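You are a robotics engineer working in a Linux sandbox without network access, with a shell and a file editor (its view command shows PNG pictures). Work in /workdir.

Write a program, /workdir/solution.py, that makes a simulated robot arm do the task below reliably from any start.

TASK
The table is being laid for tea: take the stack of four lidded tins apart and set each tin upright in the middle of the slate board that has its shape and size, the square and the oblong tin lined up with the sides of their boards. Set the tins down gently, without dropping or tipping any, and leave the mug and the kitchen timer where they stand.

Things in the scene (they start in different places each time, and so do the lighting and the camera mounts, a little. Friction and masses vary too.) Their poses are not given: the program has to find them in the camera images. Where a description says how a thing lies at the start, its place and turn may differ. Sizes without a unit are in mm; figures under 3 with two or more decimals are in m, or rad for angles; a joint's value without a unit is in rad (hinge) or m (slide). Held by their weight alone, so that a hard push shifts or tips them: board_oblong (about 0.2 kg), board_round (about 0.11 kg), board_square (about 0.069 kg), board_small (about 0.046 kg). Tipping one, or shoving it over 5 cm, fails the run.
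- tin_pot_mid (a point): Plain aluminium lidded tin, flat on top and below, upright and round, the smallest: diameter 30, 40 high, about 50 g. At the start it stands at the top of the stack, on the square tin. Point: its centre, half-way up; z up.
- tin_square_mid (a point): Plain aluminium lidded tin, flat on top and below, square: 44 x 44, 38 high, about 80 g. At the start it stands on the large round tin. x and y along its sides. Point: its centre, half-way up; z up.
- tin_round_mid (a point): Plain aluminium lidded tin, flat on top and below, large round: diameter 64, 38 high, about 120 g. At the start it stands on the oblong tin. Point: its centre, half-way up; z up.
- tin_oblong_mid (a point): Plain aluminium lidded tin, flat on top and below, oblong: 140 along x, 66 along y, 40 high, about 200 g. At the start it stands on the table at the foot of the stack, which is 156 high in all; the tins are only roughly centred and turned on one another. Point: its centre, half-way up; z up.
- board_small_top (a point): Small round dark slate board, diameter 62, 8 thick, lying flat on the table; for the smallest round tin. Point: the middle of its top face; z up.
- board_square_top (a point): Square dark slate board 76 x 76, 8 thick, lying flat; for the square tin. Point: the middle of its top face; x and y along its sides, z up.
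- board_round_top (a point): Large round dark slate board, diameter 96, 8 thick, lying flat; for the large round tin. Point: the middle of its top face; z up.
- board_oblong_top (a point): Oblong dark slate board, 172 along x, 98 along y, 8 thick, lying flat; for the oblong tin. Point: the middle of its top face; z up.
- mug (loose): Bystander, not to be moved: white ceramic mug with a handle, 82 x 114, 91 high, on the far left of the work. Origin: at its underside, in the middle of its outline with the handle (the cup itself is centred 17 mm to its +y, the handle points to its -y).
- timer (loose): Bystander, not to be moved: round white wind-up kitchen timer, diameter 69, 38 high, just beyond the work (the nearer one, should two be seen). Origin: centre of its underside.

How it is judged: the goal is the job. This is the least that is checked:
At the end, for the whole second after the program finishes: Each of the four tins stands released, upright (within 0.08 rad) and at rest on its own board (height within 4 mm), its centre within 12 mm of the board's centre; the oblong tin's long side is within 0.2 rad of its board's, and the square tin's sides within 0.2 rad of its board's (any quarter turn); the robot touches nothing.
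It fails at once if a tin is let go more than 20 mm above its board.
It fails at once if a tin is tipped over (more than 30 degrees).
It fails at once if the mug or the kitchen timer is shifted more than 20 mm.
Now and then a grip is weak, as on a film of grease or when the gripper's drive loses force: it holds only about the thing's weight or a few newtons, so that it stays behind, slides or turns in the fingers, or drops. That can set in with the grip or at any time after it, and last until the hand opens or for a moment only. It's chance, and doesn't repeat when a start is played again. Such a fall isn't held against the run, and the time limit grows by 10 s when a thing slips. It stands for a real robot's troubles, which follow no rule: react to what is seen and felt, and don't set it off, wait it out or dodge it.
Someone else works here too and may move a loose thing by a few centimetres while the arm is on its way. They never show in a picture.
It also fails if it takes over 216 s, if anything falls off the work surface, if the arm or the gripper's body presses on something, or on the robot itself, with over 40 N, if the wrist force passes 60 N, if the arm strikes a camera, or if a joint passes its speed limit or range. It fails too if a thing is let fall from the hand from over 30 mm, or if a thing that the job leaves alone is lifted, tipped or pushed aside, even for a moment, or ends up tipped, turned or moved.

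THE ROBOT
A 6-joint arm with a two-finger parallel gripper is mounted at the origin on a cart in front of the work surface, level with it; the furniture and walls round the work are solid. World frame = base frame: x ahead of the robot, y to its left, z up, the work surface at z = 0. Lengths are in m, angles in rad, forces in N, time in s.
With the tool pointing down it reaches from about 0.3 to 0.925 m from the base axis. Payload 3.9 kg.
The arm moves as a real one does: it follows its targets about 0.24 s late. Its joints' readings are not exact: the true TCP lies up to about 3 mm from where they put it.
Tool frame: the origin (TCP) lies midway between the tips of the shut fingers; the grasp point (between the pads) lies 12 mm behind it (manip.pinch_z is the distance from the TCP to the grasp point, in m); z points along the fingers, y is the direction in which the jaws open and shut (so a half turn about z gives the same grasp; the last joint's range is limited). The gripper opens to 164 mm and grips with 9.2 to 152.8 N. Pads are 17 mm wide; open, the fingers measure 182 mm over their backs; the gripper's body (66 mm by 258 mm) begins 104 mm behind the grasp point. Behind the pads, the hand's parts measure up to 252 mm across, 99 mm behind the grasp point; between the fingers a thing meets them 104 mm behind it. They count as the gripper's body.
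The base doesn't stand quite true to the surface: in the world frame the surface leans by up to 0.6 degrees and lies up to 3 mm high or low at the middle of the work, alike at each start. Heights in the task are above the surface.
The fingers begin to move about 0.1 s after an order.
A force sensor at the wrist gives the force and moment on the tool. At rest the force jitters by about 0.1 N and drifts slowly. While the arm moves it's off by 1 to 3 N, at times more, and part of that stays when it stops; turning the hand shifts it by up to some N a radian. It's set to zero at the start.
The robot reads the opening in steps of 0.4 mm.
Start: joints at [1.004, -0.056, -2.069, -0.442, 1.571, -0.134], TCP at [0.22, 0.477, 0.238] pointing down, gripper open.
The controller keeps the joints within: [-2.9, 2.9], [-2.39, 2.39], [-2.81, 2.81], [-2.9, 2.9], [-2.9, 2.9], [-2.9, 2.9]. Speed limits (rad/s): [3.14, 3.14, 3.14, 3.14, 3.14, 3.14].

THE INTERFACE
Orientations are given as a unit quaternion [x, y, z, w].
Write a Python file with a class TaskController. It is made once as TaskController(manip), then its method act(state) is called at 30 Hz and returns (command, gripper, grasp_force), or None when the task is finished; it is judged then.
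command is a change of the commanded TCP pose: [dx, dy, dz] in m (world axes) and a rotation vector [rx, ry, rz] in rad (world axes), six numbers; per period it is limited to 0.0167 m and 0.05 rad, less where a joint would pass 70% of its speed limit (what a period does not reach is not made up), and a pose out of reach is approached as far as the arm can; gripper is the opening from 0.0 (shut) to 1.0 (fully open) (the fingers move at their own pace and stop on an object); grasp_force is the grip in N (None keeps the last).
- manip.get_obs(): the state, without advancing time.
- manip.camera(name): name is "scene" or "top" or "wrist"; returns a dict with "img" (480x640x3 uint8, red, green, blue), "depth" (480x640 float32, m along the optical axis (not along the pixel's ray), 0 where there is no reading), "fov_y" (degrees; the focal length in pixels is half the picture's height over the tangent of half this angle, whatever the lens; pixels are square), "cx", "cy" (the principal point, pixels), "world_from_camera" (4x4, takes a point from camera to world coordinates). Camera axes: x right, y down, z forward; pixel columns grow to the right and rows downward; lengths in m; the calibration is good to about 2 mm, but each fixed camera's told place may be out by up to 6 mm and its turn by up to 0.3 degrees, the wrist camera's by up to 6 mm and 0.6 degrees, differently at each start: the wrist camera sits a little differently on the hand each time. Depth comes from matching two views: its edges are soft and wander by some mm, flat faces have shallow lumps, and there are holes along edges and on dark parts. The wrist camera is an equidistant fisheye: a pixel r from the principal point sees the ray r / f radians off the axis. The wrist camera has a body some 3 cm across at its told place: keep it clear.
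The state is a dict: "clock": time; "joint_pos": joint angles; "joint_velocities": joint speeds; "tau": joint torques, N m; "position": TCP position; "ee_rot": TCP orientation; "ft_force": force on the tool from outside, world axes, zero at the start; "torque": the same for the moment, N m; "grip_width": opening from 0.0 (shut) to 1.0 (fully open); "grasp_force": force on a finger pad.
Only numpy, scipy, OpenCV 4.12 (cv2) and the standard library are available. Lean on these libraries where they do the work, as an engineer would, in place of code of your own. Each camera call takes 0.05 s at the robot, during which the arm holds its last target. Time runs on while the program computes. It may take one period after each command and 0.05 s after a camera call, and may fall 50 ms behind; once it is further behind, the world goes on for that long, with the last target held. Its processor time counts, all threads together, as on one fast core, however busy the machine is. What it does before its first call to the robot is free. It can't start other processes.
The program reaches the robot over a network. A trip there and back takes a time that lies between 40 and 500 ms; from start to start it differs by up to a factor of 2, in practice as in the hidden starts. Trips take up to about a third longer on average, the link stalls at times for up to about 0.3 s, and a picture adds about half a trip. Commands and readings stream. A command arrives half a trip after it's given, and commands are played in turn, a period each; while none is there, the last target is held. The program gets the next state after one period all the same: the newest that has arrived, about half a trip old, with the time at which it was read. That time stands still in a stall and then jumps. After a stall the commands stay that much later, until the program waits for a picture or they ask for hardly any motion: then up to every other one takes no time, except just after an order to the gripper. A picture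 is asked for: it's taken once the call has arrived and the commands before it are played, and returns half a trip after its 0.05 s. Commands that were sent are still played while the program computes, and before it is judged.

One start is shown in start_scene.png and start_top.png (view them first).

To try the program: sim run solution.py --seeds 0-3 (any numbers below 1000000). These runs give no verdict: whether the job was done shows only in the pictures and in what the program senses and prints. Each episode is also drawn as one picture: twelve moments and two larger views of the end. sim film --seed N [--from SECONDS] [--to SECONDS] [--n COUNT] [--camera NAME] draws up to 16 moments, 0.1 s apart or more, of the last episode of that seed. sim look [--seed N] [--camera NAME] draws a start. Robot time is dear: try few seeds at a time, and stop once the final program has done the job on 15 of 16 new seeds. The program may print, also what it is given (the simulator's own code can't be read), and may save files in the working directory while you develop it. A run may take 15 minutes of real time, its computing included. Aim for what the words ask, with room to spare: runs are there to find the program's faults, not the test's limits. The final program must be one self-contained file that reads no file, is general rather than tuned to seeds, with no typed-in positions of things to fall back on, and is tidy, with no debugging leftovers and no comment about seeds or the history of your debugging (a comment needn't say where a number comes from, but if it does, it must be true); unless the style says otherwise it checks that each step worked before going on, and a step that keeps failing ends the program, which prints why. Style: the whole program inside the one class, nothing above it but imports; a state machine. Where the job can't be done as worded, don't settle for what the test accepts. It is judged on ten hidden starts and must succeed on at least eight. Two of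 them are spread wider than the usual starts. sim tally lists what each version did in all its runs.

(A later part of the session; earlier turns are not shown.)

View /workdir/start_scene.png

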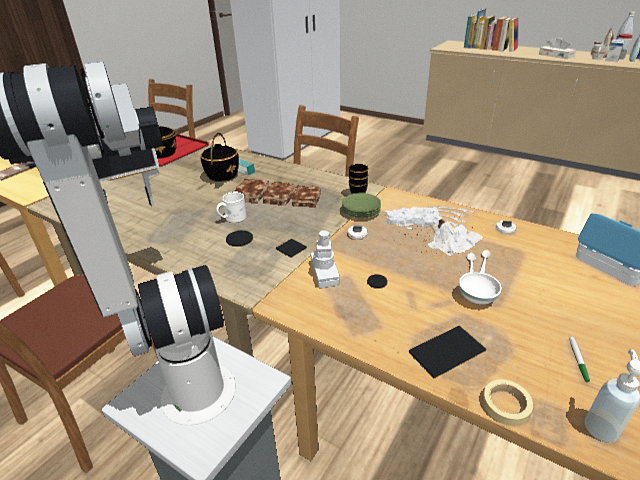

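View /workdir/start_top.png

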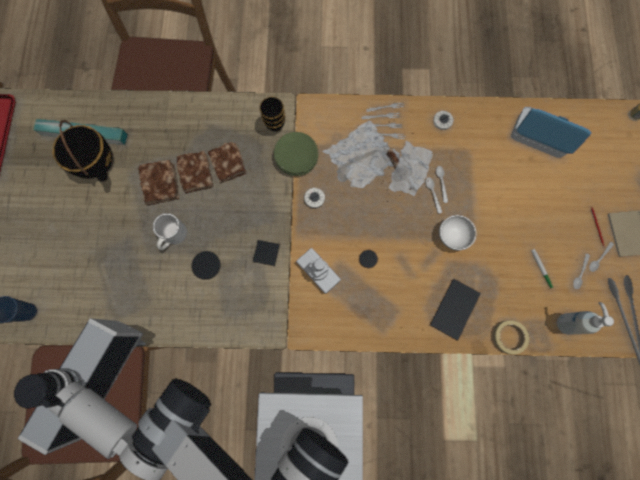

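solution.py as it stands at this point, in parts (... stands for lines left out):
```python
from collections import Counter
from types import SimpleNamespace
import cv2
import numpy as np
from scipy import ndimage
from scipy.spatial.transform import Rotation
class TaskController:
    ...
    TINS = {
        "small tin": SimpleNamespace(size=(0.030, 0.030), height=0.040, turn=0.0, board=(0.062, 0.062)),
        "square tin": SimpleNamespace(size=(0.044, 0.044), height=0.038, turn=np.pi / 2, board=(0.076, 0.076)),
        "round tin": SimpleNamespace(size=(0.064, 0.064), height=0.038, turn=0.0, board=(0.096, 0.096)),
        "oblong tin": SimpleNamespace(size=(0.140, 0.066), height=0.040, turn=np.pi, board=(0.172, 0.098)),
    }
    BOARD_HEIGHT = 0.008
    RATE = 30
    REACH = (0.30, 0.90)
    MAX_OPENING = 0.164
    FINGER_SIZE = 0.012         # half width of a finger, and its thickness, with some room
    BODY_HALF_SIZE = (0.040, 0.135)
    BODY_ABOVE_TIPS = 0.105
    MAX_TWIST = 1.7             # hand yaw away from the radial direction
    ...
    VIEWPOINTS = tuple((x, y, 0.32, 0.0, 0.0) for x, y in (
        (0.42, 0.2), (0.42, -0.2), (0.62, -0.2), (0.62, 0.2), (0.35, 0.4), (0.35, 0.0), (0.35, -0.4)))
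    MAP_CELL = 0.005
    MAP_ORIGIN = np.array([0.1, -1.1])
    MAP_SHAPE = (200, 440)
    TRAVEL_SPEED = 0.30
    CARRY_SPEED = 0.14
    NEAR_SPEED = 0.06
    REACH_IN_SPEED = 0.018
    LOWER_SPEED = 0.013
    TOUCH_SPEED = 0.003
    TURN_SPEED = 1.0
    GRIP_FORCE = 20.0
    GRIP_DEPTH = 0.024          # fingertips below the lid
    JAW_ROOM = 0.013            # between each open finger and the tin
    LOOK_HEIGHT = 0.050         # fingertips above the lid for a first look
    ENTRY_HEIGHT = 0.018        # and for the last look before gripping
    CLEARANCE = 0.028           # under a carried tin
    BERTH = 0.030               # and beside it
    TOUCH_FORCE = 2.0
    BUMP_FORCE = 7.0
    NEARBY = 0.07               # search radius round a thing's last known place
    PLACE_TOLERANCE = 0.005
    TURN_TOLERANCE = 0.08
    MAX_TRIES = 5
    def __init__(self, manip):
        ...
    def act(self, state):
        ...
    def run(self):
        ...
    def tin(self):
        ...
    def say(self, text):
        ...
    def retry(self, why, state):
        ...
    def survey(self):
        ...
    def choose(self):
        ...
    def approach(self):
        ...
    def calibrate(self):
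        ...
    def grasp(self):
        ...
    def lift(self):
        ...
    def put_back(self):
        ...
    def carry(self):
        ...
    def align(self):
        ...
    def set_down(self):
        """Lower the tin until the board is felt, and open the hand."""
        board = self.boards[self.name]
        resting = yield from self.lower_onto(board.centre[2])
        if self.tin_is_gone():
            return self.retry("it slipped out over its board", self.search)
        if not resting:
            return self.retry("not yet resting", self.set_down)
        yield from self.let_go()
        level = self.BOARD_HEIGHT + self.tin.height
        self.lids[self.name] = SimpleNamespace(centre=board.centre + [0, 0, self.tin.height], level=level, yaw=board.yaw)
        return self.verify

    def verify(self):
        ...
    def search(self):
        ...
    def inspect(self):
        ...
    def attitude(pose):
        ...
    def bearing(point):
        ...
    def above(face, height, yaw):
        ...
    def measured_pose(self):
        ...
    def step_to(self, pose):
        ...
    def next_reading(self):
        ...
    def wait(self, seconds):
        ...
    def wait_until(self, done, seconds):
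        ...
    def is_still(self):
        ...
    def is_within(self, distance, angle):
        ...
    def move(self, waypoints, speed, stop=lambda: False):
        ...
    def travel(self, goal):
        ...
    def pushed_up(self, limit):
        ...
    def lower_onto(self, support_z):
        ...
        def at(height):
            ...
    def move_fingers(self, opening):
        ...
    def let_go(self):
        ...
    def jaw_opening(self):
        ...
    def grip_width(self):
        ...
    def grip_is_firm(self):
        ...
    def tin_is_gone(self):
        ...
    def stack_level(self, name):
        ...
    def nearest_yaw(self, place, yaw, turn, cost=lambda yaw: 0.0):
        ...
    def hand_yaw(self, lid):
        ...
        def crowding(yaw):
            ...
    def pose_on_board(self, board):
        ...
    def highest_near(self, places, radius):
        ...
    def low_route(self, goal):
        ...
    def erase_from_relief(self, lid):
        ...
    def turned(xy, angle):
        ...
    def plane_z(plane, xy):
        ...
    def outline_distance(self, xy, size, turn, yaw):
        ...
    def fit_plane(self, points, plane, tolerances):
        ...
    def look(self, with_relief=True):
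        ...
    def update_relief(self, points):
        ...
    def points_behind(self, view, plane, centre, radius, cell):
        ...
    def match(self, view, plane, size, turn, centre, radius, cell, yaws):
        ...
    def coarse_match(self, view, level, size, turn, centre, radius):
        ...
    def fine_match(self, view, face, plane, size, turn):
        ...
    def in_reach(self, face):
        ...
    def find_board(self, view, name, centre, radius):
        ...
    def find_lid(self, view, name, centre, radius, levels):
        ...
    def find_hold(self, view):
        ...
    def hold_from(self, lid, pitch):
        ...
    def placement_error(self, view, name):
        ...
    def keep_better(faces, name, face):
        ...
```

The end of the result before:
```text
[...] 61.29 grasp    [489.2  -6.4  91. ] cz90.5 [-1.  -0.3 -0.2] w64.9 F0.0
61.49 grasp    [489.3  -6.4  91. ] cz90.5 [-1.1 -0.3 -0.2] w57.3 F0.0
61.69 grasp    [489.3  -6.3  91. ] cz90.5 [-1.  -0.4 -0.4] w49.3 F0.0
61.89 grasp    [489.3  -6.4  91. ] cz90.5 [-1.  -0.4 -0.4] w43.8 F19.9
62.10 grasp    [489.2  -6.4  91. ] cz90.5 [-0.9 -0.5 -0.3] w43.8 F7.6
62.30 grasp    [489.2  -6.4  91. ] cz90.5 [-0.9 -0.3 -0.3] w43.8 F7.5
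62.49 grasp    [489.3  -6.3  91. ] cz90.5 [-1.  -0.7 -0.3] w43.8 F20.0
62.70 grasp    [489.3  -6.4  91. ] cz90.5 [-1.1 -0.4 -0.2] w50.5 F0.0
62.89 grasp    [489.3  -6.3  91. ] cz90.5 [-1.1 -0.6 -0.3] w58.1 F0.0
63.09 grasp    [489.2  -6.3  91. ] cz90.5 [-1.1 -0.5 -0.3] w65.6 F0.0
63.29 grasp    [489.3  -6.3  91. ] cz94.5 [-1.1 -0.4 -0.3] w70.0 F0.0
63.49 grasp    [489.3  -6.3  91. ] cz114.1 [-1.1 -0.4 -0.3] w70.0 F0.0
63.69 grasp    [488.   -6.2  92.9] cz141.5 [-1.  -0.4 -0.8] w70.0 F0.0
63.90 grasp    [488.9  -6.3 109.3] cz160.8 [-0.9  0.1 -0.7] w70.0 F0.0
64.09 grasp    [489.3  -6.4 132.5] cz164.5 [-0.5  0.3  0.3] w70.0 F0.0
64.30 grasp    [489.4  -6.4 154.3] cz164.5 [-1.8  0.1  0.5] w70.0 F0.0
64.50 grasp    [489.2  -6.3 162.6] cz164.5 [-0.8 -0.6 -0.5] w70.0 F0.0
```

```bash
cd /workdir; python3 - <<'E'
s=open('solution.py').read()
a='''        level = self.BOARD_HEIGHT + self.tin.height
        self.lids[self.name] = SimpleNamespace(centre=board.centre + [0, 0, self.tin.height], level=level, yaw=board.yaw)
'''
assert a in s
s=s.replace(a,'''        self.lids[self.name] = SimpleNamespace(centre=board.centre + [0, 0, self.tin.height], yaw=board.yaw,
                                               level=self.BOARD_HEIGHT + self.tin.height)
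''')
open('solution.py','w').write(s)
E
sed -n 1,420p solution.py
```

```text
from collections import Counter
from types import SimpleNamespace

import cv2
import numpy as np
from scipy import ndimage
from scipy.spatial.transform import Rotation


class TaskController:
    """Takes a stack of four tins apart and sets each tin on its own board.

    A state machine: each state is a generator that yields one arm command per
    period and returns the next state.

    survey -> choose -> approach -> grasp -> lift -> carry -> align -> set_down
    -> verify -> choose ... -> inspect.  The first approach goes through calibrate;
    a poor grip leads to put_back, and a tin that is missing or lost to search.

    Everything is found in the wrist camera's depth picture, as a flat face of known
    outline.  A hand pose is (x, y, z, yaw, pitch), pointing down at pitch 0.
    """

    # Top of the stack first.  `turn` is the turn that maps the outline on itself (0: round).
    TINS = {
        "small tin": SimpleNamespace(size=(0.030, 0.030), height=0.040, turn=0.0, board=(0.062, 0.062)),
        "square tin": SimpleNamespace(size=(0.044, 0.044), height=0.038, turn=np.pi / 2, board=(0.076, 0.076)),
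        "round tin": SimpleNamespace(size=(0.064, 0.064), height=0.038, turn=0.0, board=(0.096, 0.096)),
        "oblong tin": SimpleNamespace(size=(0.140, 0.066), height=0.040, turn=np.pi, board=(0.172, 0.098)),
    }
    BOARD_HEIGHT = 0.008

    RATE = 30
    REACH = (0.30, 0.90)
    MAX_OPENING = 0.164
    FINGER_SIZE = 0.012         # half width of a finger, and its thickness, with some room
    BODY_HALF_SIZE = (0.040, 0.135)
    BODY_ABOVE_TIPS = 0.105
    MAX_TWIST = 1.7             # hand yaw away from the radial direction

    # Hand poses from which the camera covers the arm's reach; the first two see most of it.
    VIEWPOINTS = tuple((x, y, 0.32, 0.0, 0.0) for x, y in (
        (0.42, 0.2), (0.42, -0.2), (0.62, -0.2), (0.62, 0.2), (0.35, 0.4), (0.35, 0.0), (0.35, -0.4)))
    MAP_CELL = 0.005
    MAP_ORIGIN = np.array([0.1, -1.1])
    MAP_SHAPE = (200, 440)

    TRAVEL_SPEED = 0.30
    CARRY_SPEED = 0.14
    NEAR_SPEED = 0.06
    REACH_IN_SPEED = 0.018
    LOWER_SPEED = 0.013
    TOUCH_SPEED = 0.003
    TURN_SPEED = 1.0

    GRIP_FORCE = 20.0
    GRIP_DEPTH = 0.024          # fingertips below the lid
    JAW_ROOM = 0.013            # between each open finger and the tin
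    LOOK_HEIGHT = 0.050         # fingertips above the lid for a first look
    ENTRY_HEIGHT = 0.018        # and for the last look before gripping
    CLEARANCE = 0.028           # under a carried tin
    BERTH = 0.030               # and beside it
    TOUCH_FORCE = 2.0
    BUMP_FORCE = 7.0

    NEARBY = 0.07               # search radius round a thing's last known place
    PLACE_TOLERANCE = 0.005
    TURN_TOLERANCE = 0.08
    MAX_TRIES = 5

    def __init__(self, manip):
        self.manip = manip
        self.obs = None
        self.pose = None                    # commanded hand pose
        self.opening = self.MAX_OPENING
        self.camera_error = None            # in the tool frame, once calibrated
        self.relief = np.full(self.MAP_SHAPE, np.nan, np.float32)   # highest z seen per cell
        self.lids = {}                      # last seen top face of each tin
        self.boards = {}                    # last seen top face of each tin's board
        self.placed = set()
        self.inspected = False
        self.name = None                    # the tin being worked on
        self.stack = None                   # xy of the stack
        self.hold = None                    # how the tin sits in the hand
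        self.tries = Counter()
        self.machine = self.run()

    def act(self, state):
        self.obs = state
        if self.pose is None:
            self.pose = self.measured_pose()
        command = next(self.machine, None)
        if command is None:
            return None
        return command, self.opening / self.MAX_OPENING, self.GRIP_FORCE

    def run(self):
        state = self.survey
        while state is not None:
            state = yield from state()

    @property
    def tin(self):
        return self.TINS[self.name]

    def say(self, text):
        print(f"[{self.obs['clock']:5.1f} s] {self.name or 'table'}: {text}")

    def retry(self, why, state):
        """Go on with `state`, or end the program if this trouble keeps coming back."""
        self.tries[self.name, why] += 1
        if self.tries[self.name, why] >= self.MAX_TRIES:
            self.say(f"giving up, {self.MAX_TRIES} times: {why}")
            return None
        self.say(why)
        return state

    # ------------------------------------------------------------------ states

    def survey(self):
        """Look over the table until the stack and all the boards have been seen."""
        first = next(iter(self.TINS))
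        for count, viewpoint in enumerate(self.VIEWPOINTS, 1):
            yield from self.travel(viewpoint)
            view = self.look()
            middle = view.camera[:2, 3]
            self.keep_better(self.lids, first, self.find_lid(view, first, middle, 0.5, [self.stack_level(first)]))
            for name in self.TINS:
                self.keep_better(self.boards, name, self.find_board(view, name, middle, 0.5))
            if count >= 2 and self.lids and len(self.boards) == len(self.TINS):
                self.stack = self.lids[first].centre[:2]
                return self.choose
        return self.retry("the stack or a board is not in sight", self.survey)

    def choose(self):
        """Take up the highest tin that is not yet in its place."""
        yield from self.next_reading()
        self.name = next((name for name in self.TINS if name not in self.placed), None)
        if self.name is None and self.inspected:
            self.say("all four tins are on their boards")
            return None
        if self.name is None:
            return self.inspect
        if self.inspected:
            return self.verify
        if self.name not in self.lids:
            level = self.stack_level(self.name)
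            self.lids[self.name] = SimpleNamespace(centre=np.r_[self.stack, level], level=level, yaw=None)
        return self.approach

    def approach(self):
        """Get the open hand just above the tin, looking again until the two line up."""
        lid = self.lids[self.name]
        self.opening = self.jaw_opening()
        yaw = self.hand_yaw(lid) if self.camera_error is not None else self.bearing(lid.centre) + np.pi / 2
        yield from self.travel(self.above(lid, self.LOOK_HEIGHT, yaw))
        for _ in range(self.MAX_TRIES):
            lid = self.find_lid(self.look(), self.name, lid.centre[:2], self.NEARBY, [lid.level])
            if lid is None:
                return self.retry("not where it was expected", self.search)
            self.lids[self.name] = lid
            if self.camera_error is None:
                return self.calibrate
            goal = self.above(lid, self.ENTRY_HEIGHT, self.hand_yaw(lid))
            if np.linalg.norm(goal[:3] - self.pose[:3]) < 0.005 and abs(goal[3] - self.pose[3]) < 0.15:
                return self.grasp
            yield from self.move([np.r_[goal[:2], max(goal[2], self.pose[2]), goal[3:]], goal], 2 * self.NEAR_SPEED)
        return self.retry("cannot line up with it", self.approach)

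    def calibrate(self):
        """Turn the hand above the lid: a misplaced camera makes the lid seem to circle."""
        lid = self.lids[self.name]
        rows, seen = [], []
        for twist in (np.pi / 2, 0.0, -np.pi / 2):
            pose = self.above(lid, self.LOOK_HEIGHT, self.bearing(lid.centre) + twist)
            yield from self.move([pose], self.NEAR_SPEED)
            face = self.find_lid(self.look(), self.name, lid.centre[:2], self.NEARBY, [lid.level])
            if face is None:
                return self.retry("not where it was expected", self.search)
            rows.append(np.c_[np.eye(2), self.attitude(self.pose).as_matrix()[:2, :2]])
            seen.append(face.centre[:2])
        rows, seen = np.vstack(rows), np.concatenate(seen)
        fit = np.linalg.lstsq(rows, seen, rcond=None)[0]
        if np.abs(rows @ fit - seen).max() > 0.002:
            return self.retry("the calibration views disagree", self.approach)
        self.camera_error = np.r_[fit[2:], 0.0]
        lid.centre[:2] = fit[:2]
        return self.approach

    def grasp(self):
        """Reach down round the tin and close on it."""
        lid, width = self.lids[self.name], self.tin.size[1]
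        if abs(lid.level - self.stack_level(self.name)) < 0.004:
            self.stack = lid.centre[:2]
        entry = self.above(lid, self.ENTRY_HEIGHT, self.hand_yaw(lid))
        yield from self.move([entry], self.NEAR_SPEED)
        inside = self.above(lid, -self.GRIP_DEPTH, entry[3])
        if (yield from self.move([inside], self.REACH_IN_SPEED, self.pushed_up(self.BUMP_FORCE))):
            yield from self.move([entry], self.TRAVEL_SPEED)
            return self.retry("a finger met something", self.approach)
        yield from self.move_fingers(width - 0.004)
        self.opening = 0.0
        yield from self.wait_until(self.grip_is_firm, 1.5)
        yield from self.wait(0.3)
        if not self.grip_is_firm():
            yield from self.let_go()
            return self.retry("no firm grip", self.approach)
        self.erase_from_relief(lid)
        self.hold = self.hold_from(np.array([0, 0, -self.GRIP_DEPTH]), 0.0)
        return self.lift

    def lift(self):
        """Raise the tin a little and see that it has come along."""
        yield from self.move([self.pose + [0, 0, self.CLEARANCE, 0, 0]], self.NEAR_SPEED, self.tin_is_gone)
        hold = self.find_hold(self.look(with_relief=False))
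        yield from self.next_reading()
        if self.tin_is_gone():
            return self.retry("it slipped out on lifting", self.search)
        self.hold = hold or self.hold
        if hold is None or abs(hold.depth - self.GRIP_DEPTH) > 0.004 or not self.grip_is_firm():
            return self.retry("poorly held", self.put_back)
        return self.carry

    def put_back(self):
        """Lower a poorly held tin to where it stood, for a fresh grip."""
        resting = yield from self.lower_onto(self.lids[self.name].centre[2] - self.tin.height)
        if self.tin_is_gone():
            return self.search
        if not resting:
            return self.retry("not yet resting", self.put_back)
        yield from self.let_go()
        return self.approach

    def carry(self):
        """Take the tin to its board, low over the table so that a slip does little harm."""
        goal = self.pose_on_board(self.boards[self.name])
        if (yield from self.move(self.low_route(goal), self.CARRY_SPEED, self.tin_is_gone)):
            return self.retry("it slipped out on the way", self.search)
        return self.align

    def align(self):
        """Look at board and tin together, and shift until the tin is over the middle."""
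        for _ in range(self.MAX_TRIES):
            view = self.look(with_relief=False)
            yield from self.next_reading()
            if self.tin_is_gone():
                return self.retry("it slipped out on the way", self.search)
            self.hold = self.find_hold(view) or self.hold
            board = self.find_board(view, self.name, self.boards[self.name].centre[:2], self.NEARBY)
            if board is None:
                self.say("its board is hidden, stepping back")
                back = self.attitude(self.pose).apply([-0.03, 0, 0])
                yield from self.move([self.pose + np.r_[back[:2], 0.02, 0, 0]], self.NEAR_SPEED)
                continue
            self.boards[self.name] = board
            goal = self.pose_on_board(board)
            shift = np.linalg.norm(goal[:2] - self.pose[:2])
            goal[2] = max(self.pose[2], goal[2] + self.CLEARANCE / 2)
            yield from self.move([goal], self.NEAR_SPEED, self.tin_is_gone)
            if shift < 0.012:
                return self.set_down
        self.say("giving up, its board cannot be found")
        return None

    def set_down(self):
        """Lower the tin until the board is felt, and open the hand."""
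        board = self.boards[self.name]
        resting = yield from self.lower_onto(board.centre[2])
        if self.tin_is_gone():
            return self.retry("it slipped out over its board", self.search)
        if not resting:
            return self.retry("not yet resting", self.set_down)
        yield from self.let_go()
        self.lids[self.name] = SimpleNamespace(centre=board.centre + [0, 0, self.tin.height], yaw=board.yaw,
                                               level=self.BOARD_HEIGHT + self.tin.height)
        return self.verify

    def verify(self):
        """See from close by whether the tin stands in the middle of its board."""
        lid = self.lids[self.name]
        self.opening = self.jaw_opening()
        yield from self.travel(self.above(lid, self.LOOK_HEIGHT, self.hand_yaw(lid)))
        offset, turn = self.placement_error(self.look(), self.name)
        if offset > self.PLACE_TOLERANCE or turn > self.TURN_TOLERANCE:
            return self.retry("not squarely on its board", self.approach)
        self.say(f"on its board, {1000 * offset:.1f} mm from the middle, turned {turn:.3f} rad")
        self.placed.add(self.name)
        return self.choose

    def search(self):
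        """Find a tin that is not where it should be: nearby first, then all over the table."""
        place = self.obs["position"][:2]
        yield from self.move([self.pose + [0, 0, self.LOOK_HEIGHT, 0, 0]], self.CARRY_SPEED)
        overhead = np.r_[place, 0.25, self.nearest_yaw(place, None, 0.0), 0.0]
        levels = np.arange(self.tin.height, self.stack_level(self.name) + self.BOARD_HEIGHT + 0.001, 0.004)
        for viewpoint, radius in [(overhead, 0.25)] + [(viewpoint, 0.4) for viewpoint in self.VIEWPOINTS]:
            yield from self.travel(viewpoint)
            view = self.look()
            lid = self.find_lid(view, self.name, view.camera[:2, 3], radius, levels)
            if lid is not None:
                self.lids[self.name] = lid
                return self.approach
        self.say("giving up, it is not standing anywhere in sight")
        return None

    def inspect(self):
        """Look over the laid table once more; whatever seems disturbed is verified again."""
        doubtful = set(self.TINS)
        for viewpoint in sorted(self.VIEWPOINTS[:2], key=lambda pose: abs(pose[1] - self.pose[1])):
            yield from self.travel(viewpoint)
            view = self.look()
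            for name in list(doubtful):
                offset, turn = self.placement_error(view, name)
                if offset < 1.5 * self.PLACE_TOLERANCE and turn < 1.5 * self.TURN_TOLERANCE:
                    doubtful.remove(name)
        self.placed -= doubtful
        self.inspected = True
        return self.choose

    # ------------------------------------------------------------------ motion

    @staticmethod
    def attitude(pose):
        return Rotation.from_euler("ZYX", [pose[3], pose[4], np.pi])

    @staticmethod
    def bearing(point):
        return np.arctan2(point[1], point[0])

    @staticmethod
    def above(face, height, yaw):
        return np.r_[face.centre + [0, 0, height], yaw, 0.0]

    def measured_pose(self):
        yaw, pitch, _ = Rotation.from_quat(self.obs["ee_rot"]).as_euler("ZYX")
        bearing = self.bearing(self.obs["position"])
        return np.r_[self.obs["position"], np.unwrap([bearing, yaw])[1], pitch]

    def step_to(self, pose):
        """The command that takes the commanded pose to `pose`."""
        turn = self.attitude(pose) * self.attitude(self.pose).inv()
        command = np.r_[pose[:3] - self.pose[:3], turn.as_rotvec()]
        self.pose = np.array(pose, float)
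        return command

    def next_reading(self):
        yield np.zeros(6)

    def wait(self, seconds):
        yield from self.wait_until(lambda: False, seconds)

    def wait_until(self, done, seconds):
        for _ in range(round(seconds * self.RATE)):
            if done():
                return
            yield np.zeros(6)

    def is_still(self):
        return np.abs(self.obs["joint_velocities"]).max() < 0.02

    def is_within(self, distance, angle):
        error = self.measured_pose() - self.pose
        return np.linalg.norm(error[:3]) < distance and np.abs(error[3:]).max() < angle

    def move(self, waypoints, speed, stop=lambda: False):
        """Go smoothly through the waypoints and come to rest; True if `stop` cut it short."""
        poses = np.vstack([self.pose, *waypoints])
        legs = np.diff(poses, axis=0)
        seconds = np.maximum(np.linalg.norm(legs[:, :3], axis=1) / speed,
                             np.abs(legs[:, 3:]).max(axis=1) / self.TURN_SPEED)
        knots = np.r_[0, np.cumsum(seconds * self.RATE + 1e-6)]
        ramp = 7 if knots[-1] > 6 else 2
        ticks = np.arange(-ramp, knots[-1] + ramp + 1)
        path = np.column_stack([np.interp(ticks, knots, column) for column in poses.T])
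        for pose in ndimage.gaussian_filter1d(path, ramp / 2, axis=0, mode="nearest", radius=ramp)[1:]:
            if stop():
                return True
            yield self.step_to(pose)
        yield from self.wait_until(lambda: stop() or (self.is_still() and self.is_within(0.0015, 0.01)), 2.0)
        if stop():
            return True
        if self.is_still() and not self.is_within(0.005, 0.03):
            self.say("the arm fell short of its target")
            self.pose = self.measured_pose()
        return False

    def travel(self, goal):
        """Move the empty hand to `goal`, well above whatever lies on the way."""
        goal = np.array(goal, float)
        line = np.linspace(self.pose[:2], goal[:2], 40)
        height = self.LOOK_HEIGHT - 0.01 + self.highest_near(line, 0.13).max()
        if np.linalg.norm(goal[:2] - self.pose[:2]) < 0.02:
            height = goal[2]
        leave, arrive = self.pose.copy(), goal.copy()
        leave[2], arrive[2] = max(leave[2], height), max(arrive[2], height)
        yield from self.move([leave, arrive, goal], self.TRAVEL_SPEED)

    def pushed_up(self, limit):
        """A test for the upward force on the hand growing by `limit` from what it is now."""
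        rest = self.obs["ft_force"][2]
        return lambda: self.obs["ft_force"][2] - rest > limit

    def lower_onto(self, support_z):
        """Lower the held tin until it is felt to land; True if it is then seen to rest there."""
        def at(height):
            return np.r_[self.pose[:2], height, self.pose[3:]]

        landing = support_z - self.hold.foot[2]
        for height, speed, force in ((landing + 0.003, self.LOWER_SPEED, self.BUMP_FORCE),
                                     (landing - 0.003, self.TOUCH_SPEED, self.TOUCH_FORCE)):
            touched = self.pushed_up(force)
            if height < self.pose[2] and (yield from self.move([at(height)], speed,
                                                               lambda: touched() or self.tin_is_gone())):
                yield from self.move([at(self.obs["position"][2] + 0.0003)], self.TRAVEL_SPEED)
                break
        self.hold = self.find_hold(self.look(with_relief=False)) or self.hold
        yield from self.next_reading()
        return self.pose[2] + self.hold.foot[2] - support_z < 0.003

    def move_fingers(self, opening):
```

```bash
cd /workdir; sim run solution.py --seeds 100-107
```

```text
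seed 100: ran (129.73 s, 1.38 s of it while the program computed)
  peaks (forces smoothed over 0.04 s; joint_speed as a share of its limit): {'wrist_N': 17.06, 'joint_speed': 0.32}
  printed:
    [ 41.1 s] small tin: on its board, 0.0 mm from the middle, turned 0.000 rad
    [ 68.6 s] square tin: on its board, 1.0 mm from the middle, turned 0.060 rad
    [ 93.7 s] round tin: on its board, 0.0 mm from the middle, turned 0.000 rad
    [121.7 s] oblong tin: on its board, 1.4 mm from the middle, turned 0.040 rad
    [128.1 s] table: all four tins are on their boards
seed 101: ran (130.29 s, 1.34 s of it while the program computed)
  peaks (forces smoothed over 0.04 s; joint_speed as a share of its limit): {'wrist_N': 14.84, 'joint_speed': 0.33}
  printed:
    [ 39.6 s] small tin: on its board, 1.0 mm from the middle, turned 0.000 rad
    [ 68.0 s] square tin: on its board, 0.0 mm from the middle, turned 0.005 rad
    [ 96.1 s] round tin: on its board, 0.0 mm from the middle, turned 0.000 rad
    [122.2 s] oblong tin: on its board, 1.4 mm from the middle, turned 0.000 rad
    [128.7 s] table: all four tins are on their boards
seed 102: ran (131.83 s, 1.45 s of it while the program computed)
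  peaks (forces smoothed over 0.04 s; joint_speed as a share of its limit): {'wrist_N': 12.29, 'joint_speed': 0.4}; upsets: ['board_oblong was moved 26 mm at 29.9 s']
  printed:
    [ 41.7 s] small tin: on its board, 2.0 mm from the middle, turned 0.000 rad
    [ 68.5 s] square tin: on its board, 0.0 mm from the middle, turned 0.040 rad
    [ 93.9 s] round tin: on its board, 0.0 mm from the middle, turned 0.000 rad
    [123.7 s] oblong tin: on its board, 1.4 mm from the middle, turned 0.000 rad
    [130.3 s] table: all four tins are on their boards
seed 103: ran (114.89 s, 1.38 s of it while the program computed)
  peaks (forces smoothed over 0.04 s; joint_speed as a share of its limit): {'wrist_N': 11.7, 'joint_speed': 0.32}; upsets: ['board_oblong was moved 18 mm at 72.7 s']
  printed:
    [ 36.0 s] small tin: on its board, 0.0 mm from the middle, turned 0.000 rad
    [ 60.7 s] square tin: on its board, 1.0 mm from the middle, turned 0.020 rad
    [ 83.2 s] round tin: on its board, 0.0 mm from the middle, turned 0.000 rad
    [107.6 s] oblong tin: on its board, 0.0 mm from the middle, turned 0.040 rad
    [113.4 s] table: all four tins are on their boards
seed 104: ran (114.61 s, 1.35 s of it while the program computed)
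  peaks (forces smoothed over 0.04 s; joint_speed as a share of its limit): {'wrist_N': 12.21, 'joint_speed': 0.32}
  printed:
    [ 39.5 s] small tin: on its board, 0.0 mm from the middle, turned 0.000 rad
    [ 63.0 s] square tin: on its board, 2.0 mm from the middle, turned 0.000 rad
    [ 84.7 s] round tin: on its board, 1.0 mm from the middle, turned 0.000 rad
    [107.1 s] oblong tin: on its board, 2.0 mm from the middle, turned 0.000 rad
    [113.1 s] table: all four tins are on their boards
seed 105: ran (130.81 s, 1.38 s of it while the program computed)
  peaks (forces smoothed over 0.04 s; joint_speed as a share of its limit): {'wrist_N': 16.44, 'joint_speed': 0.32}; upsets: ['board_oblong was moved 29 mm at 59.8 s']
  printed:
    [ 41.4 s] small tin: on its board, 1.0 mm from the middle, turned 0.000 rad
    [ 65.9 s] square tin: on its board, 0.0 mm from the middle, turned 0.020 rad
    [ 92.8 s] round tin: on its board, 0.0 mm from the middle, turned 0.000 rad
    [122.4 s] oblong tin: on its board, 0.0 mm from the middle, turned 0.000 rad
    [129.2 s] table: all four tins are on their boards
seed 106: ran (147.62 s, 1.38 s of it while the program computed)
  peaks (forces smoothed over 0.04 s; joint_speed as a share of its limit): {'wrist_N': 12.26, 'joint_speed': 0.39}
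  printed:
    [ 25.6 s] small tin: poorly held
    [ 58.0 s] small tin: on its board, 0.0 mm from the middle, turned 0.000 rad
    [ 85.3 s] square tin: on its board, 1.0 mm from the middle, turned 0.020 rad
    [112.9 s] round tin: on its board, 0.0 mm from the middle, turned 0.000 rad
    [139.3 s] oblong tin: on its board, 1.4 mm from the middle, turned 0.000 rad
    [146.1 s] table: all four tins are on their boards
seed 107: ran (119.23 s, 1.33 s of it while the program computed)
  peaks (forces smoothed over 0.04 s; joint_speed as a share of its limit): {'wrist_N': 14.24, 'joint_speed': 0.37}
  printed:
    [ 37.4 s] small tin: on its board, 1.4 mm from the middle, turned 0.000 rad
    [ 64.0 s] square tin: on its board, 1.0 mm from the middle, turned 0.020 rad
    [ 88.0 s] round tin: on its board, 1.0 mm from the middle, turned 0.000 rad
    [111.8 s] oblong tin: on its board, 1.4 mm from the middle, turned 0.020 rad
    [117.8 s] table: all four tins are on their boards
seed 100 drawn, picture: /workdir/pics/film_24_100.png
seed 101 drawn, picture: /workdir/pics/film_24_101.png
seed 102 drawn, picture: /workdir/pics/film_24_102.png
seed 103 drawn, picture: /workdir/pics/film_24_103.png
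seed 104 drawn, picture: /workdir/pics/film_24_104.png
seed 105 drawn, picture: /workdir/pics/film_24_105.png
seed 106 drawn, picture: /workdir/pics/film_24_106.png
seed 107 drawn, picture: /workdir/pics/film_24_107.png
8 run
```

```bash
cd /workdir; sim run solution.py --seeds 108-115; python3 - <<'E'
import cv2,glob,numpy as np
for k,rg in enumerate((range(100,108),range(108,116))):
    ims=[]
    for s in rg:
        im=cv2.imread(sorted(glob.glob(f'pics/film_*_{s}.png'))[-1]); im=im[675:930,0:600].copy(); cv2.putText(im,str(s),(540,20),0,.7,(0,0,255),2); ims.append(im)
    cv2.imwrite(f'pics/end{k}.png',np.vstack([np.hstack(ims[i:i+2]) for i in range(0,8,2)]))
E
sim tally
```

View /workdir/pics/end0.png

View /workdir/pics/end1.png

```text
seed 108: ran (127.71 s, 1.56 s of it while the program computed)
  peaks (forces smoothed over 0.04 s; joint_speed as a share of its limit): {'wrist_N': 11.15, 'joint_speed': 0.32}; upsets: ['board_oblong was moved 27 mm at 26.6 s']
  printed:
    [ 37.0 s] small tin: on its board, 1.0 mm from the middle, turned 0.000 rad
    [ 60.2 s] square tin: on its board, 0.0 mm from the middle, turned 0.000 rad
    [ 89.5 s] round tin: on its board, 0.0 mm from the middle, turned 0.000 rad
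    [106.5 s] oblong tin: its board is hidden, stepping back
    [120.2 s] oblong tin: on its board, 2.0 mm from the middle, turned 0.000 rad
    [126.2 s] table: all four tins are on their boards
seed 109: ran (121.22 s, 1.38 s of it while the program computed)
  peaks (forces smoothed over 0.04 s; joint_speed as a share of its limit): {'wrist_N': 11.02, 'joint_speed': 0.44}
  printed:
    [ 38.9 s] small tin: on its board, 0.0 mm from the middle, turned 0.000 rad
    [ 64.2 s] square tin: on its board, 2.0 mm from the middle, turned 0.000 rad
    [ 87.2 s] round tin: on its board, 1.0 mm from the middle, turned 0.000 rad
    [113.8 s] oblong tin: on its board, 1.0 mm from the middle, turned 0.000 rad
    [119.7 s] table: all four tins are on their boards
seed 110: ran (118.12 s, 1.42 s of it while the program computed)
  peaks (forces smoothed over 0.04 s; joint_speed as a share of its limit): {'wrist_N': 9.22, 'joint_speed': 0.32}
  printed:
    [ 39.1 s] small tin: on its board, 0.0 mm from the middle, turned 0.000 rad
    [ 66.0 s] square tin: on its board, 1.0 mm from the middle, turned 0.020 rad
    [ 88.5 s] round tin: on its board, 2.2 mm from the middle, turned 0.000 rad
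    [110.8 s] oblong tin: on its board, 2.0 mm from the middle, turned 0.000 rad
    [116.7 s] table: all four tins are on their boards
seed 111: ran (142.89 s, 1.61 s of it while the program computed)
  peaks (forces smoothed over 0.04 s; joint_speed as a share of its limit): {'wrist_N': 13.78, 'joint_speed': 0.33}
  printed:
    [ 37.6 s] small tin: on its board, 1.4 mm from the middle, turned 0.000 rad
    [ 62.2 s] square tin: on its board, 1.0 mm from the middle, turned 0.020 rad
    [ 84.5 s] round tin: on its board, 1.4 mm from the middle, turned 0.000 rad
    [ 96.2 s] oblong tin: no firm grip
    [105.6 s] oblong tin: poorly held
    [135.4 s] oblong tin: on its board, 1.0 mm from the middle, turned 0.020 rad
    [141.4 s] table: all four tins are on their boards
seed 112: ran (124.36 s, 1.43 s of it while the program computed)
  peaks (forces smoothed over 0.04 s; joint_speed as a share of its limit): {'wrist_N': 10.75, 'joint_speed': 0.32}
  printed:
    [ 40.7 s] small tin: on its board, 0.0 mm from the middle, turned 0.000 rad
    [ 66.6 s] square tin: on its board, 1.0 mm from the middle, turned 0.000 rad
    [ 89.3 s] round tin: on its board, 0.0 mm from the middle, turned 0.000 rad
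    [114.1 s] oblong tin: on its board, 1.0 mm from the middle, turned 0.000 rad
    [122.5 s] small tin: on its board, 1.0 mm from the middle, turned 0.000 rad
    [122.9 s] table: all four tins are on their boards
seed 113: ran (124.77 s, 1.29 s of it while the program computed)
  peaks (forces smoothed over 0.04 s; joint_speed as a share of its limit): {'wrist_N': 12.05, 'joint_speed': 0.32}
  printed:
    [ 40.0 s] small tin: on its board, 1.4 mm from the middle, turned 0.000 rad
    [ 64.9 s] square tin: on its board, 0.0 mm from the middle, turned 0.040 rad
    [ 89.6 s] round tin: on its board, 1.0 mm from the middle, turned 0.000 rad
    [116.4 s] oblong tin: on its board, 1.4 mm from the middle, turned 0.000 rad
    [123.2 s] table: all four tins are on their boards
seed 114: ran (119.65 s, 1.35 s of it while the program computed)
  peaks (forces smoothed over 0.04 s; joint_speed as a share of its limit): {'wrist_N': 13.74, 'joint_speed': 0.32}
  printed:
    [ 38.2 s] small tin: on its board, 1.4 mm from the middle, turned 0.000 rad
    [ 65.3 s] square tin: on its board, 1.4 mm from the middle, turned 0.005 rad
    [ 88.9 s] round tin: on its board, 0.0 mm from the middle, turned 0.000 rad
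    [112.0 s] oblong tin: on its board, 1.0 mm from the middle, turned 0.020 rad
    [118.2 s] table: all four tins are on their boards
seed 115: ran (133.28 s, 1.32 s of it while the program computed)
  peaks (forces smoothed over 0.04 s; joint_speed as a share of its limit): {'wrist_N': 11.1, 'joint_speed': 0.37}
  printed:
    [ 36.1 s] small tin: on its board, 1.0 mm from the middle, turned 0.000 rad
    [ 48.4 s] square tin: no firm grip
    [ 71.5 s] square tin: on its board, 1.0 mm from the middle, turned 0.040 rad
    [ 99.7 s] round tin: on its board, 1.4 mm from the middle, turned 0.000 rad
    [125.5 s] oblong tin: on its board, 1.0 mm from the middle, turned 0.000 rad
    [131.8 s] table: all four tins are on their boards
seed 108 drawn, picture: /workdir/pics/film_32_108.png
seed 109 drawn, picture: /workdir/pics/film_32_109.png
seed 110 drawn, picture: /workdir/pics/film_32_110.png
seed 111 drawn, picture: /workdir/pics/film_32_111.png
seed 112 drawn, picture: /workdir/pics/film_32_112.png
seed 113 drawn, picture: /workdir/pics/film_32_113.png
seed 114 drawn, picture: /workdir/pics/film_32_114.png
seed 115 drawn, picture: /workdir/pics/film_32_115.png
8 run
version 1, dev/probe0.py: 3 runs, on seeds 0-2; peak wrist force 0 N, highest fall 0 mm, largest shift of a thing to be left alone 0 mm
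version 2, dev/probe1.py: 2 runs, on seeds 2-3; peak wrist force 12 N, highest fall 0 mm, largest shift of a thing to be left alone 0 mm
version 3, dev/logged.py: 3 runs, on seeds 0-2; peak wrist force 13 N, highest fall 0 mm, largest shift of a thing to be left alone 0 mm
version 4, dev/logged.py: 4 runs, on seeds 2-5; peak wrist force 17 N, highest fall 0 mm, largest shift of a thing to be left alone 0 mm
version 5, dev/logged.py: 2 runs, on seeds 6-7; peak wrist force 11 N, highest fall 22 mm, largest shift of a thing to be left alone 0 mm
version 6, dev/logged.py: 2 runs, on seeds 8-9; peak wrist force 11 N, highest fall 92 mm, largest shift of a thing to be left alone 0 mm
version 7, solution.py as it stands: 16 runs, on seeds 100-115; peak wrist force 17 N, highest fall 0 mm, largest shift of a thing to be left alone 0 mm
```

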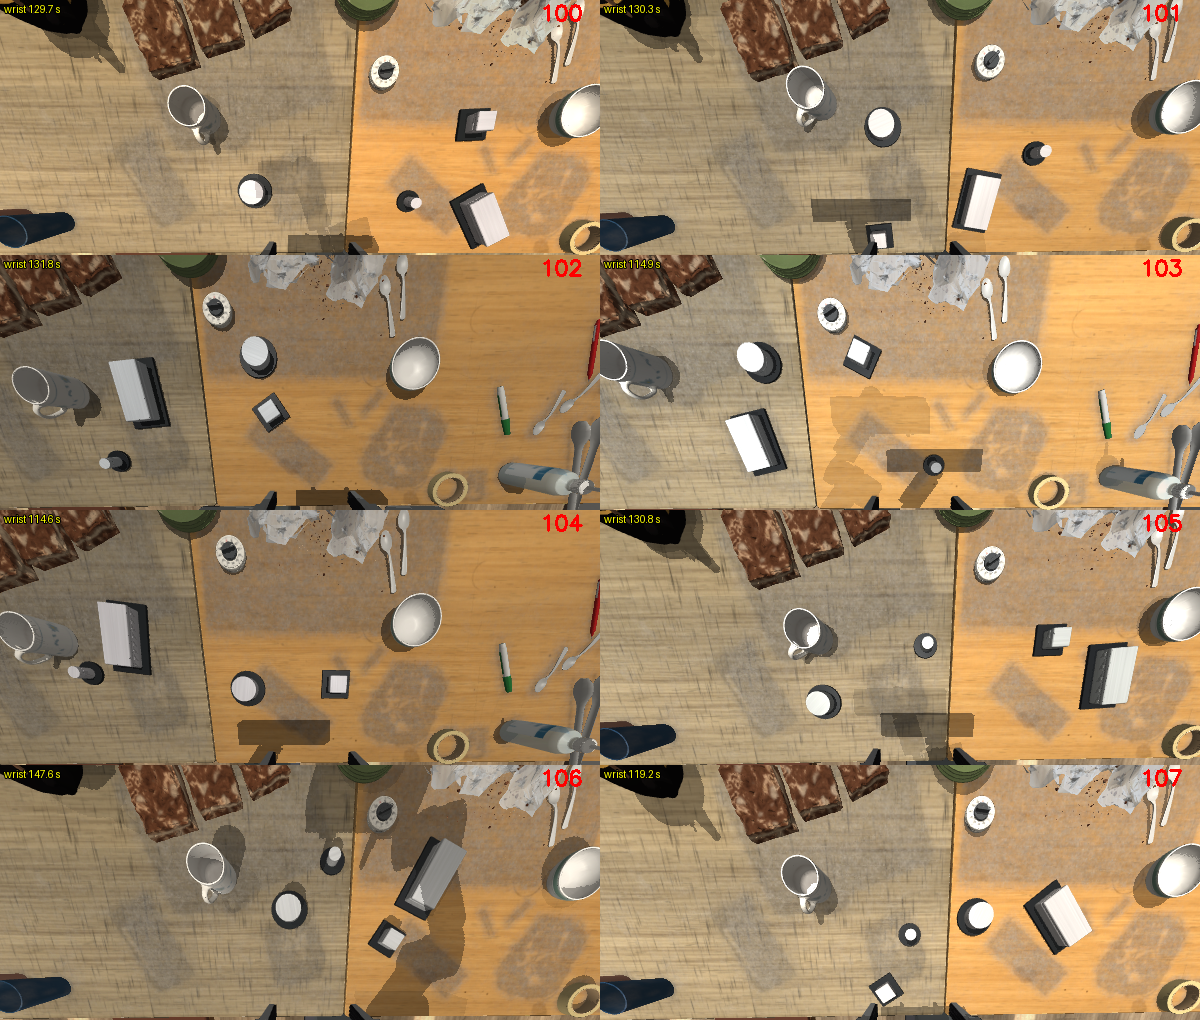

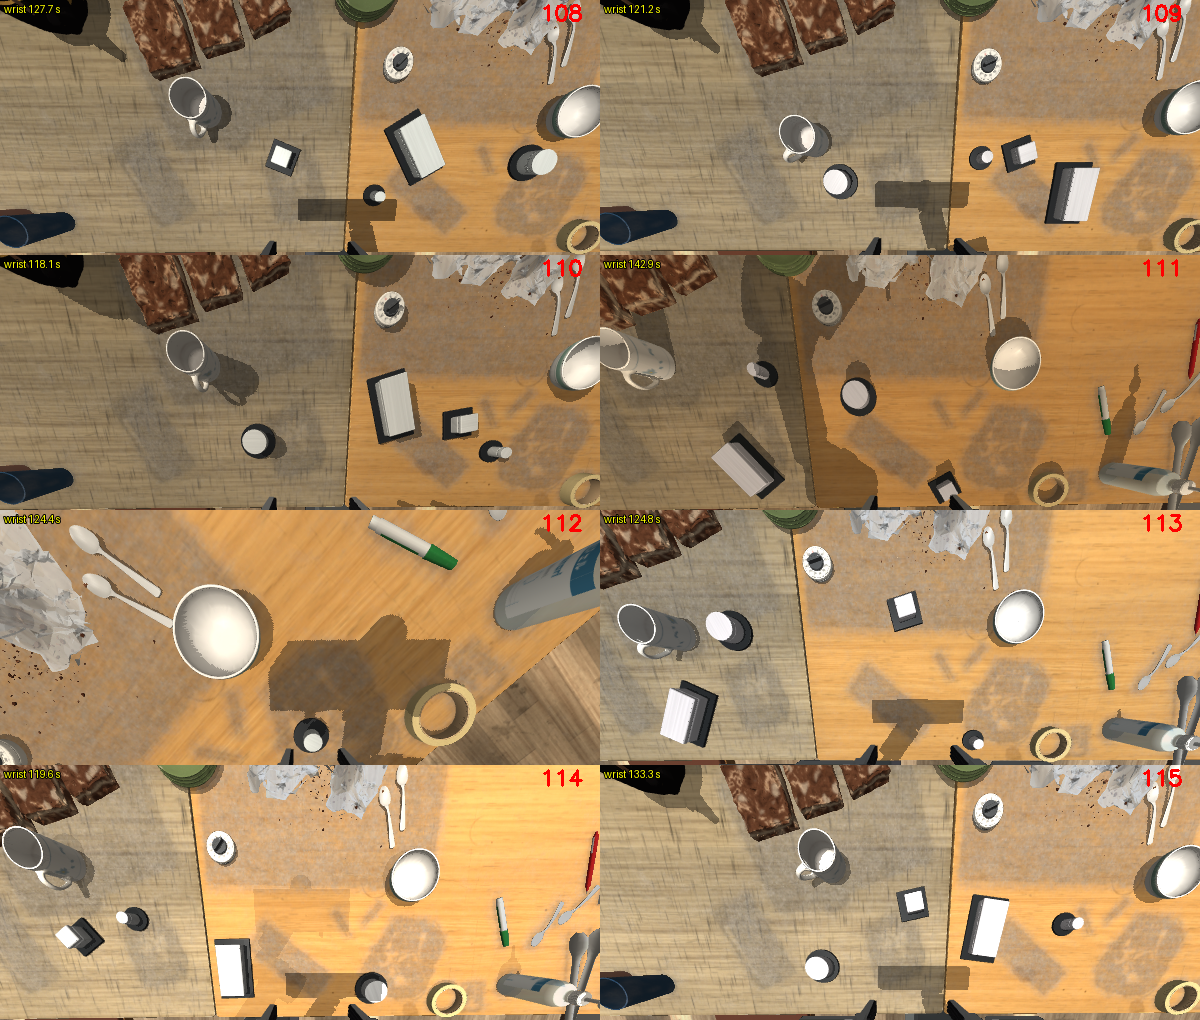

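View /workdir/pics/film_32_112.png

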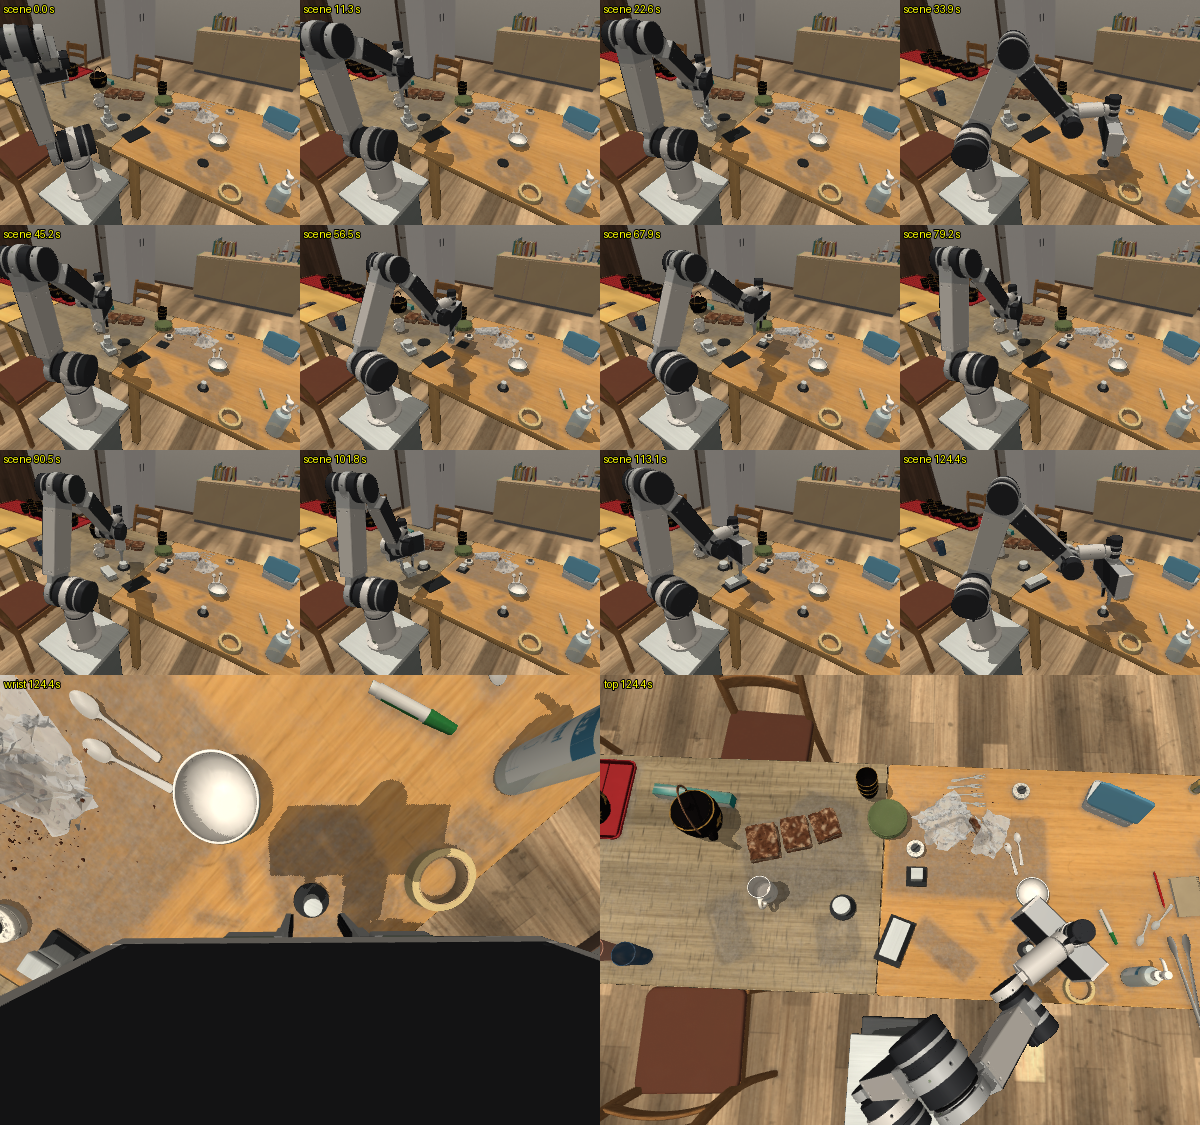

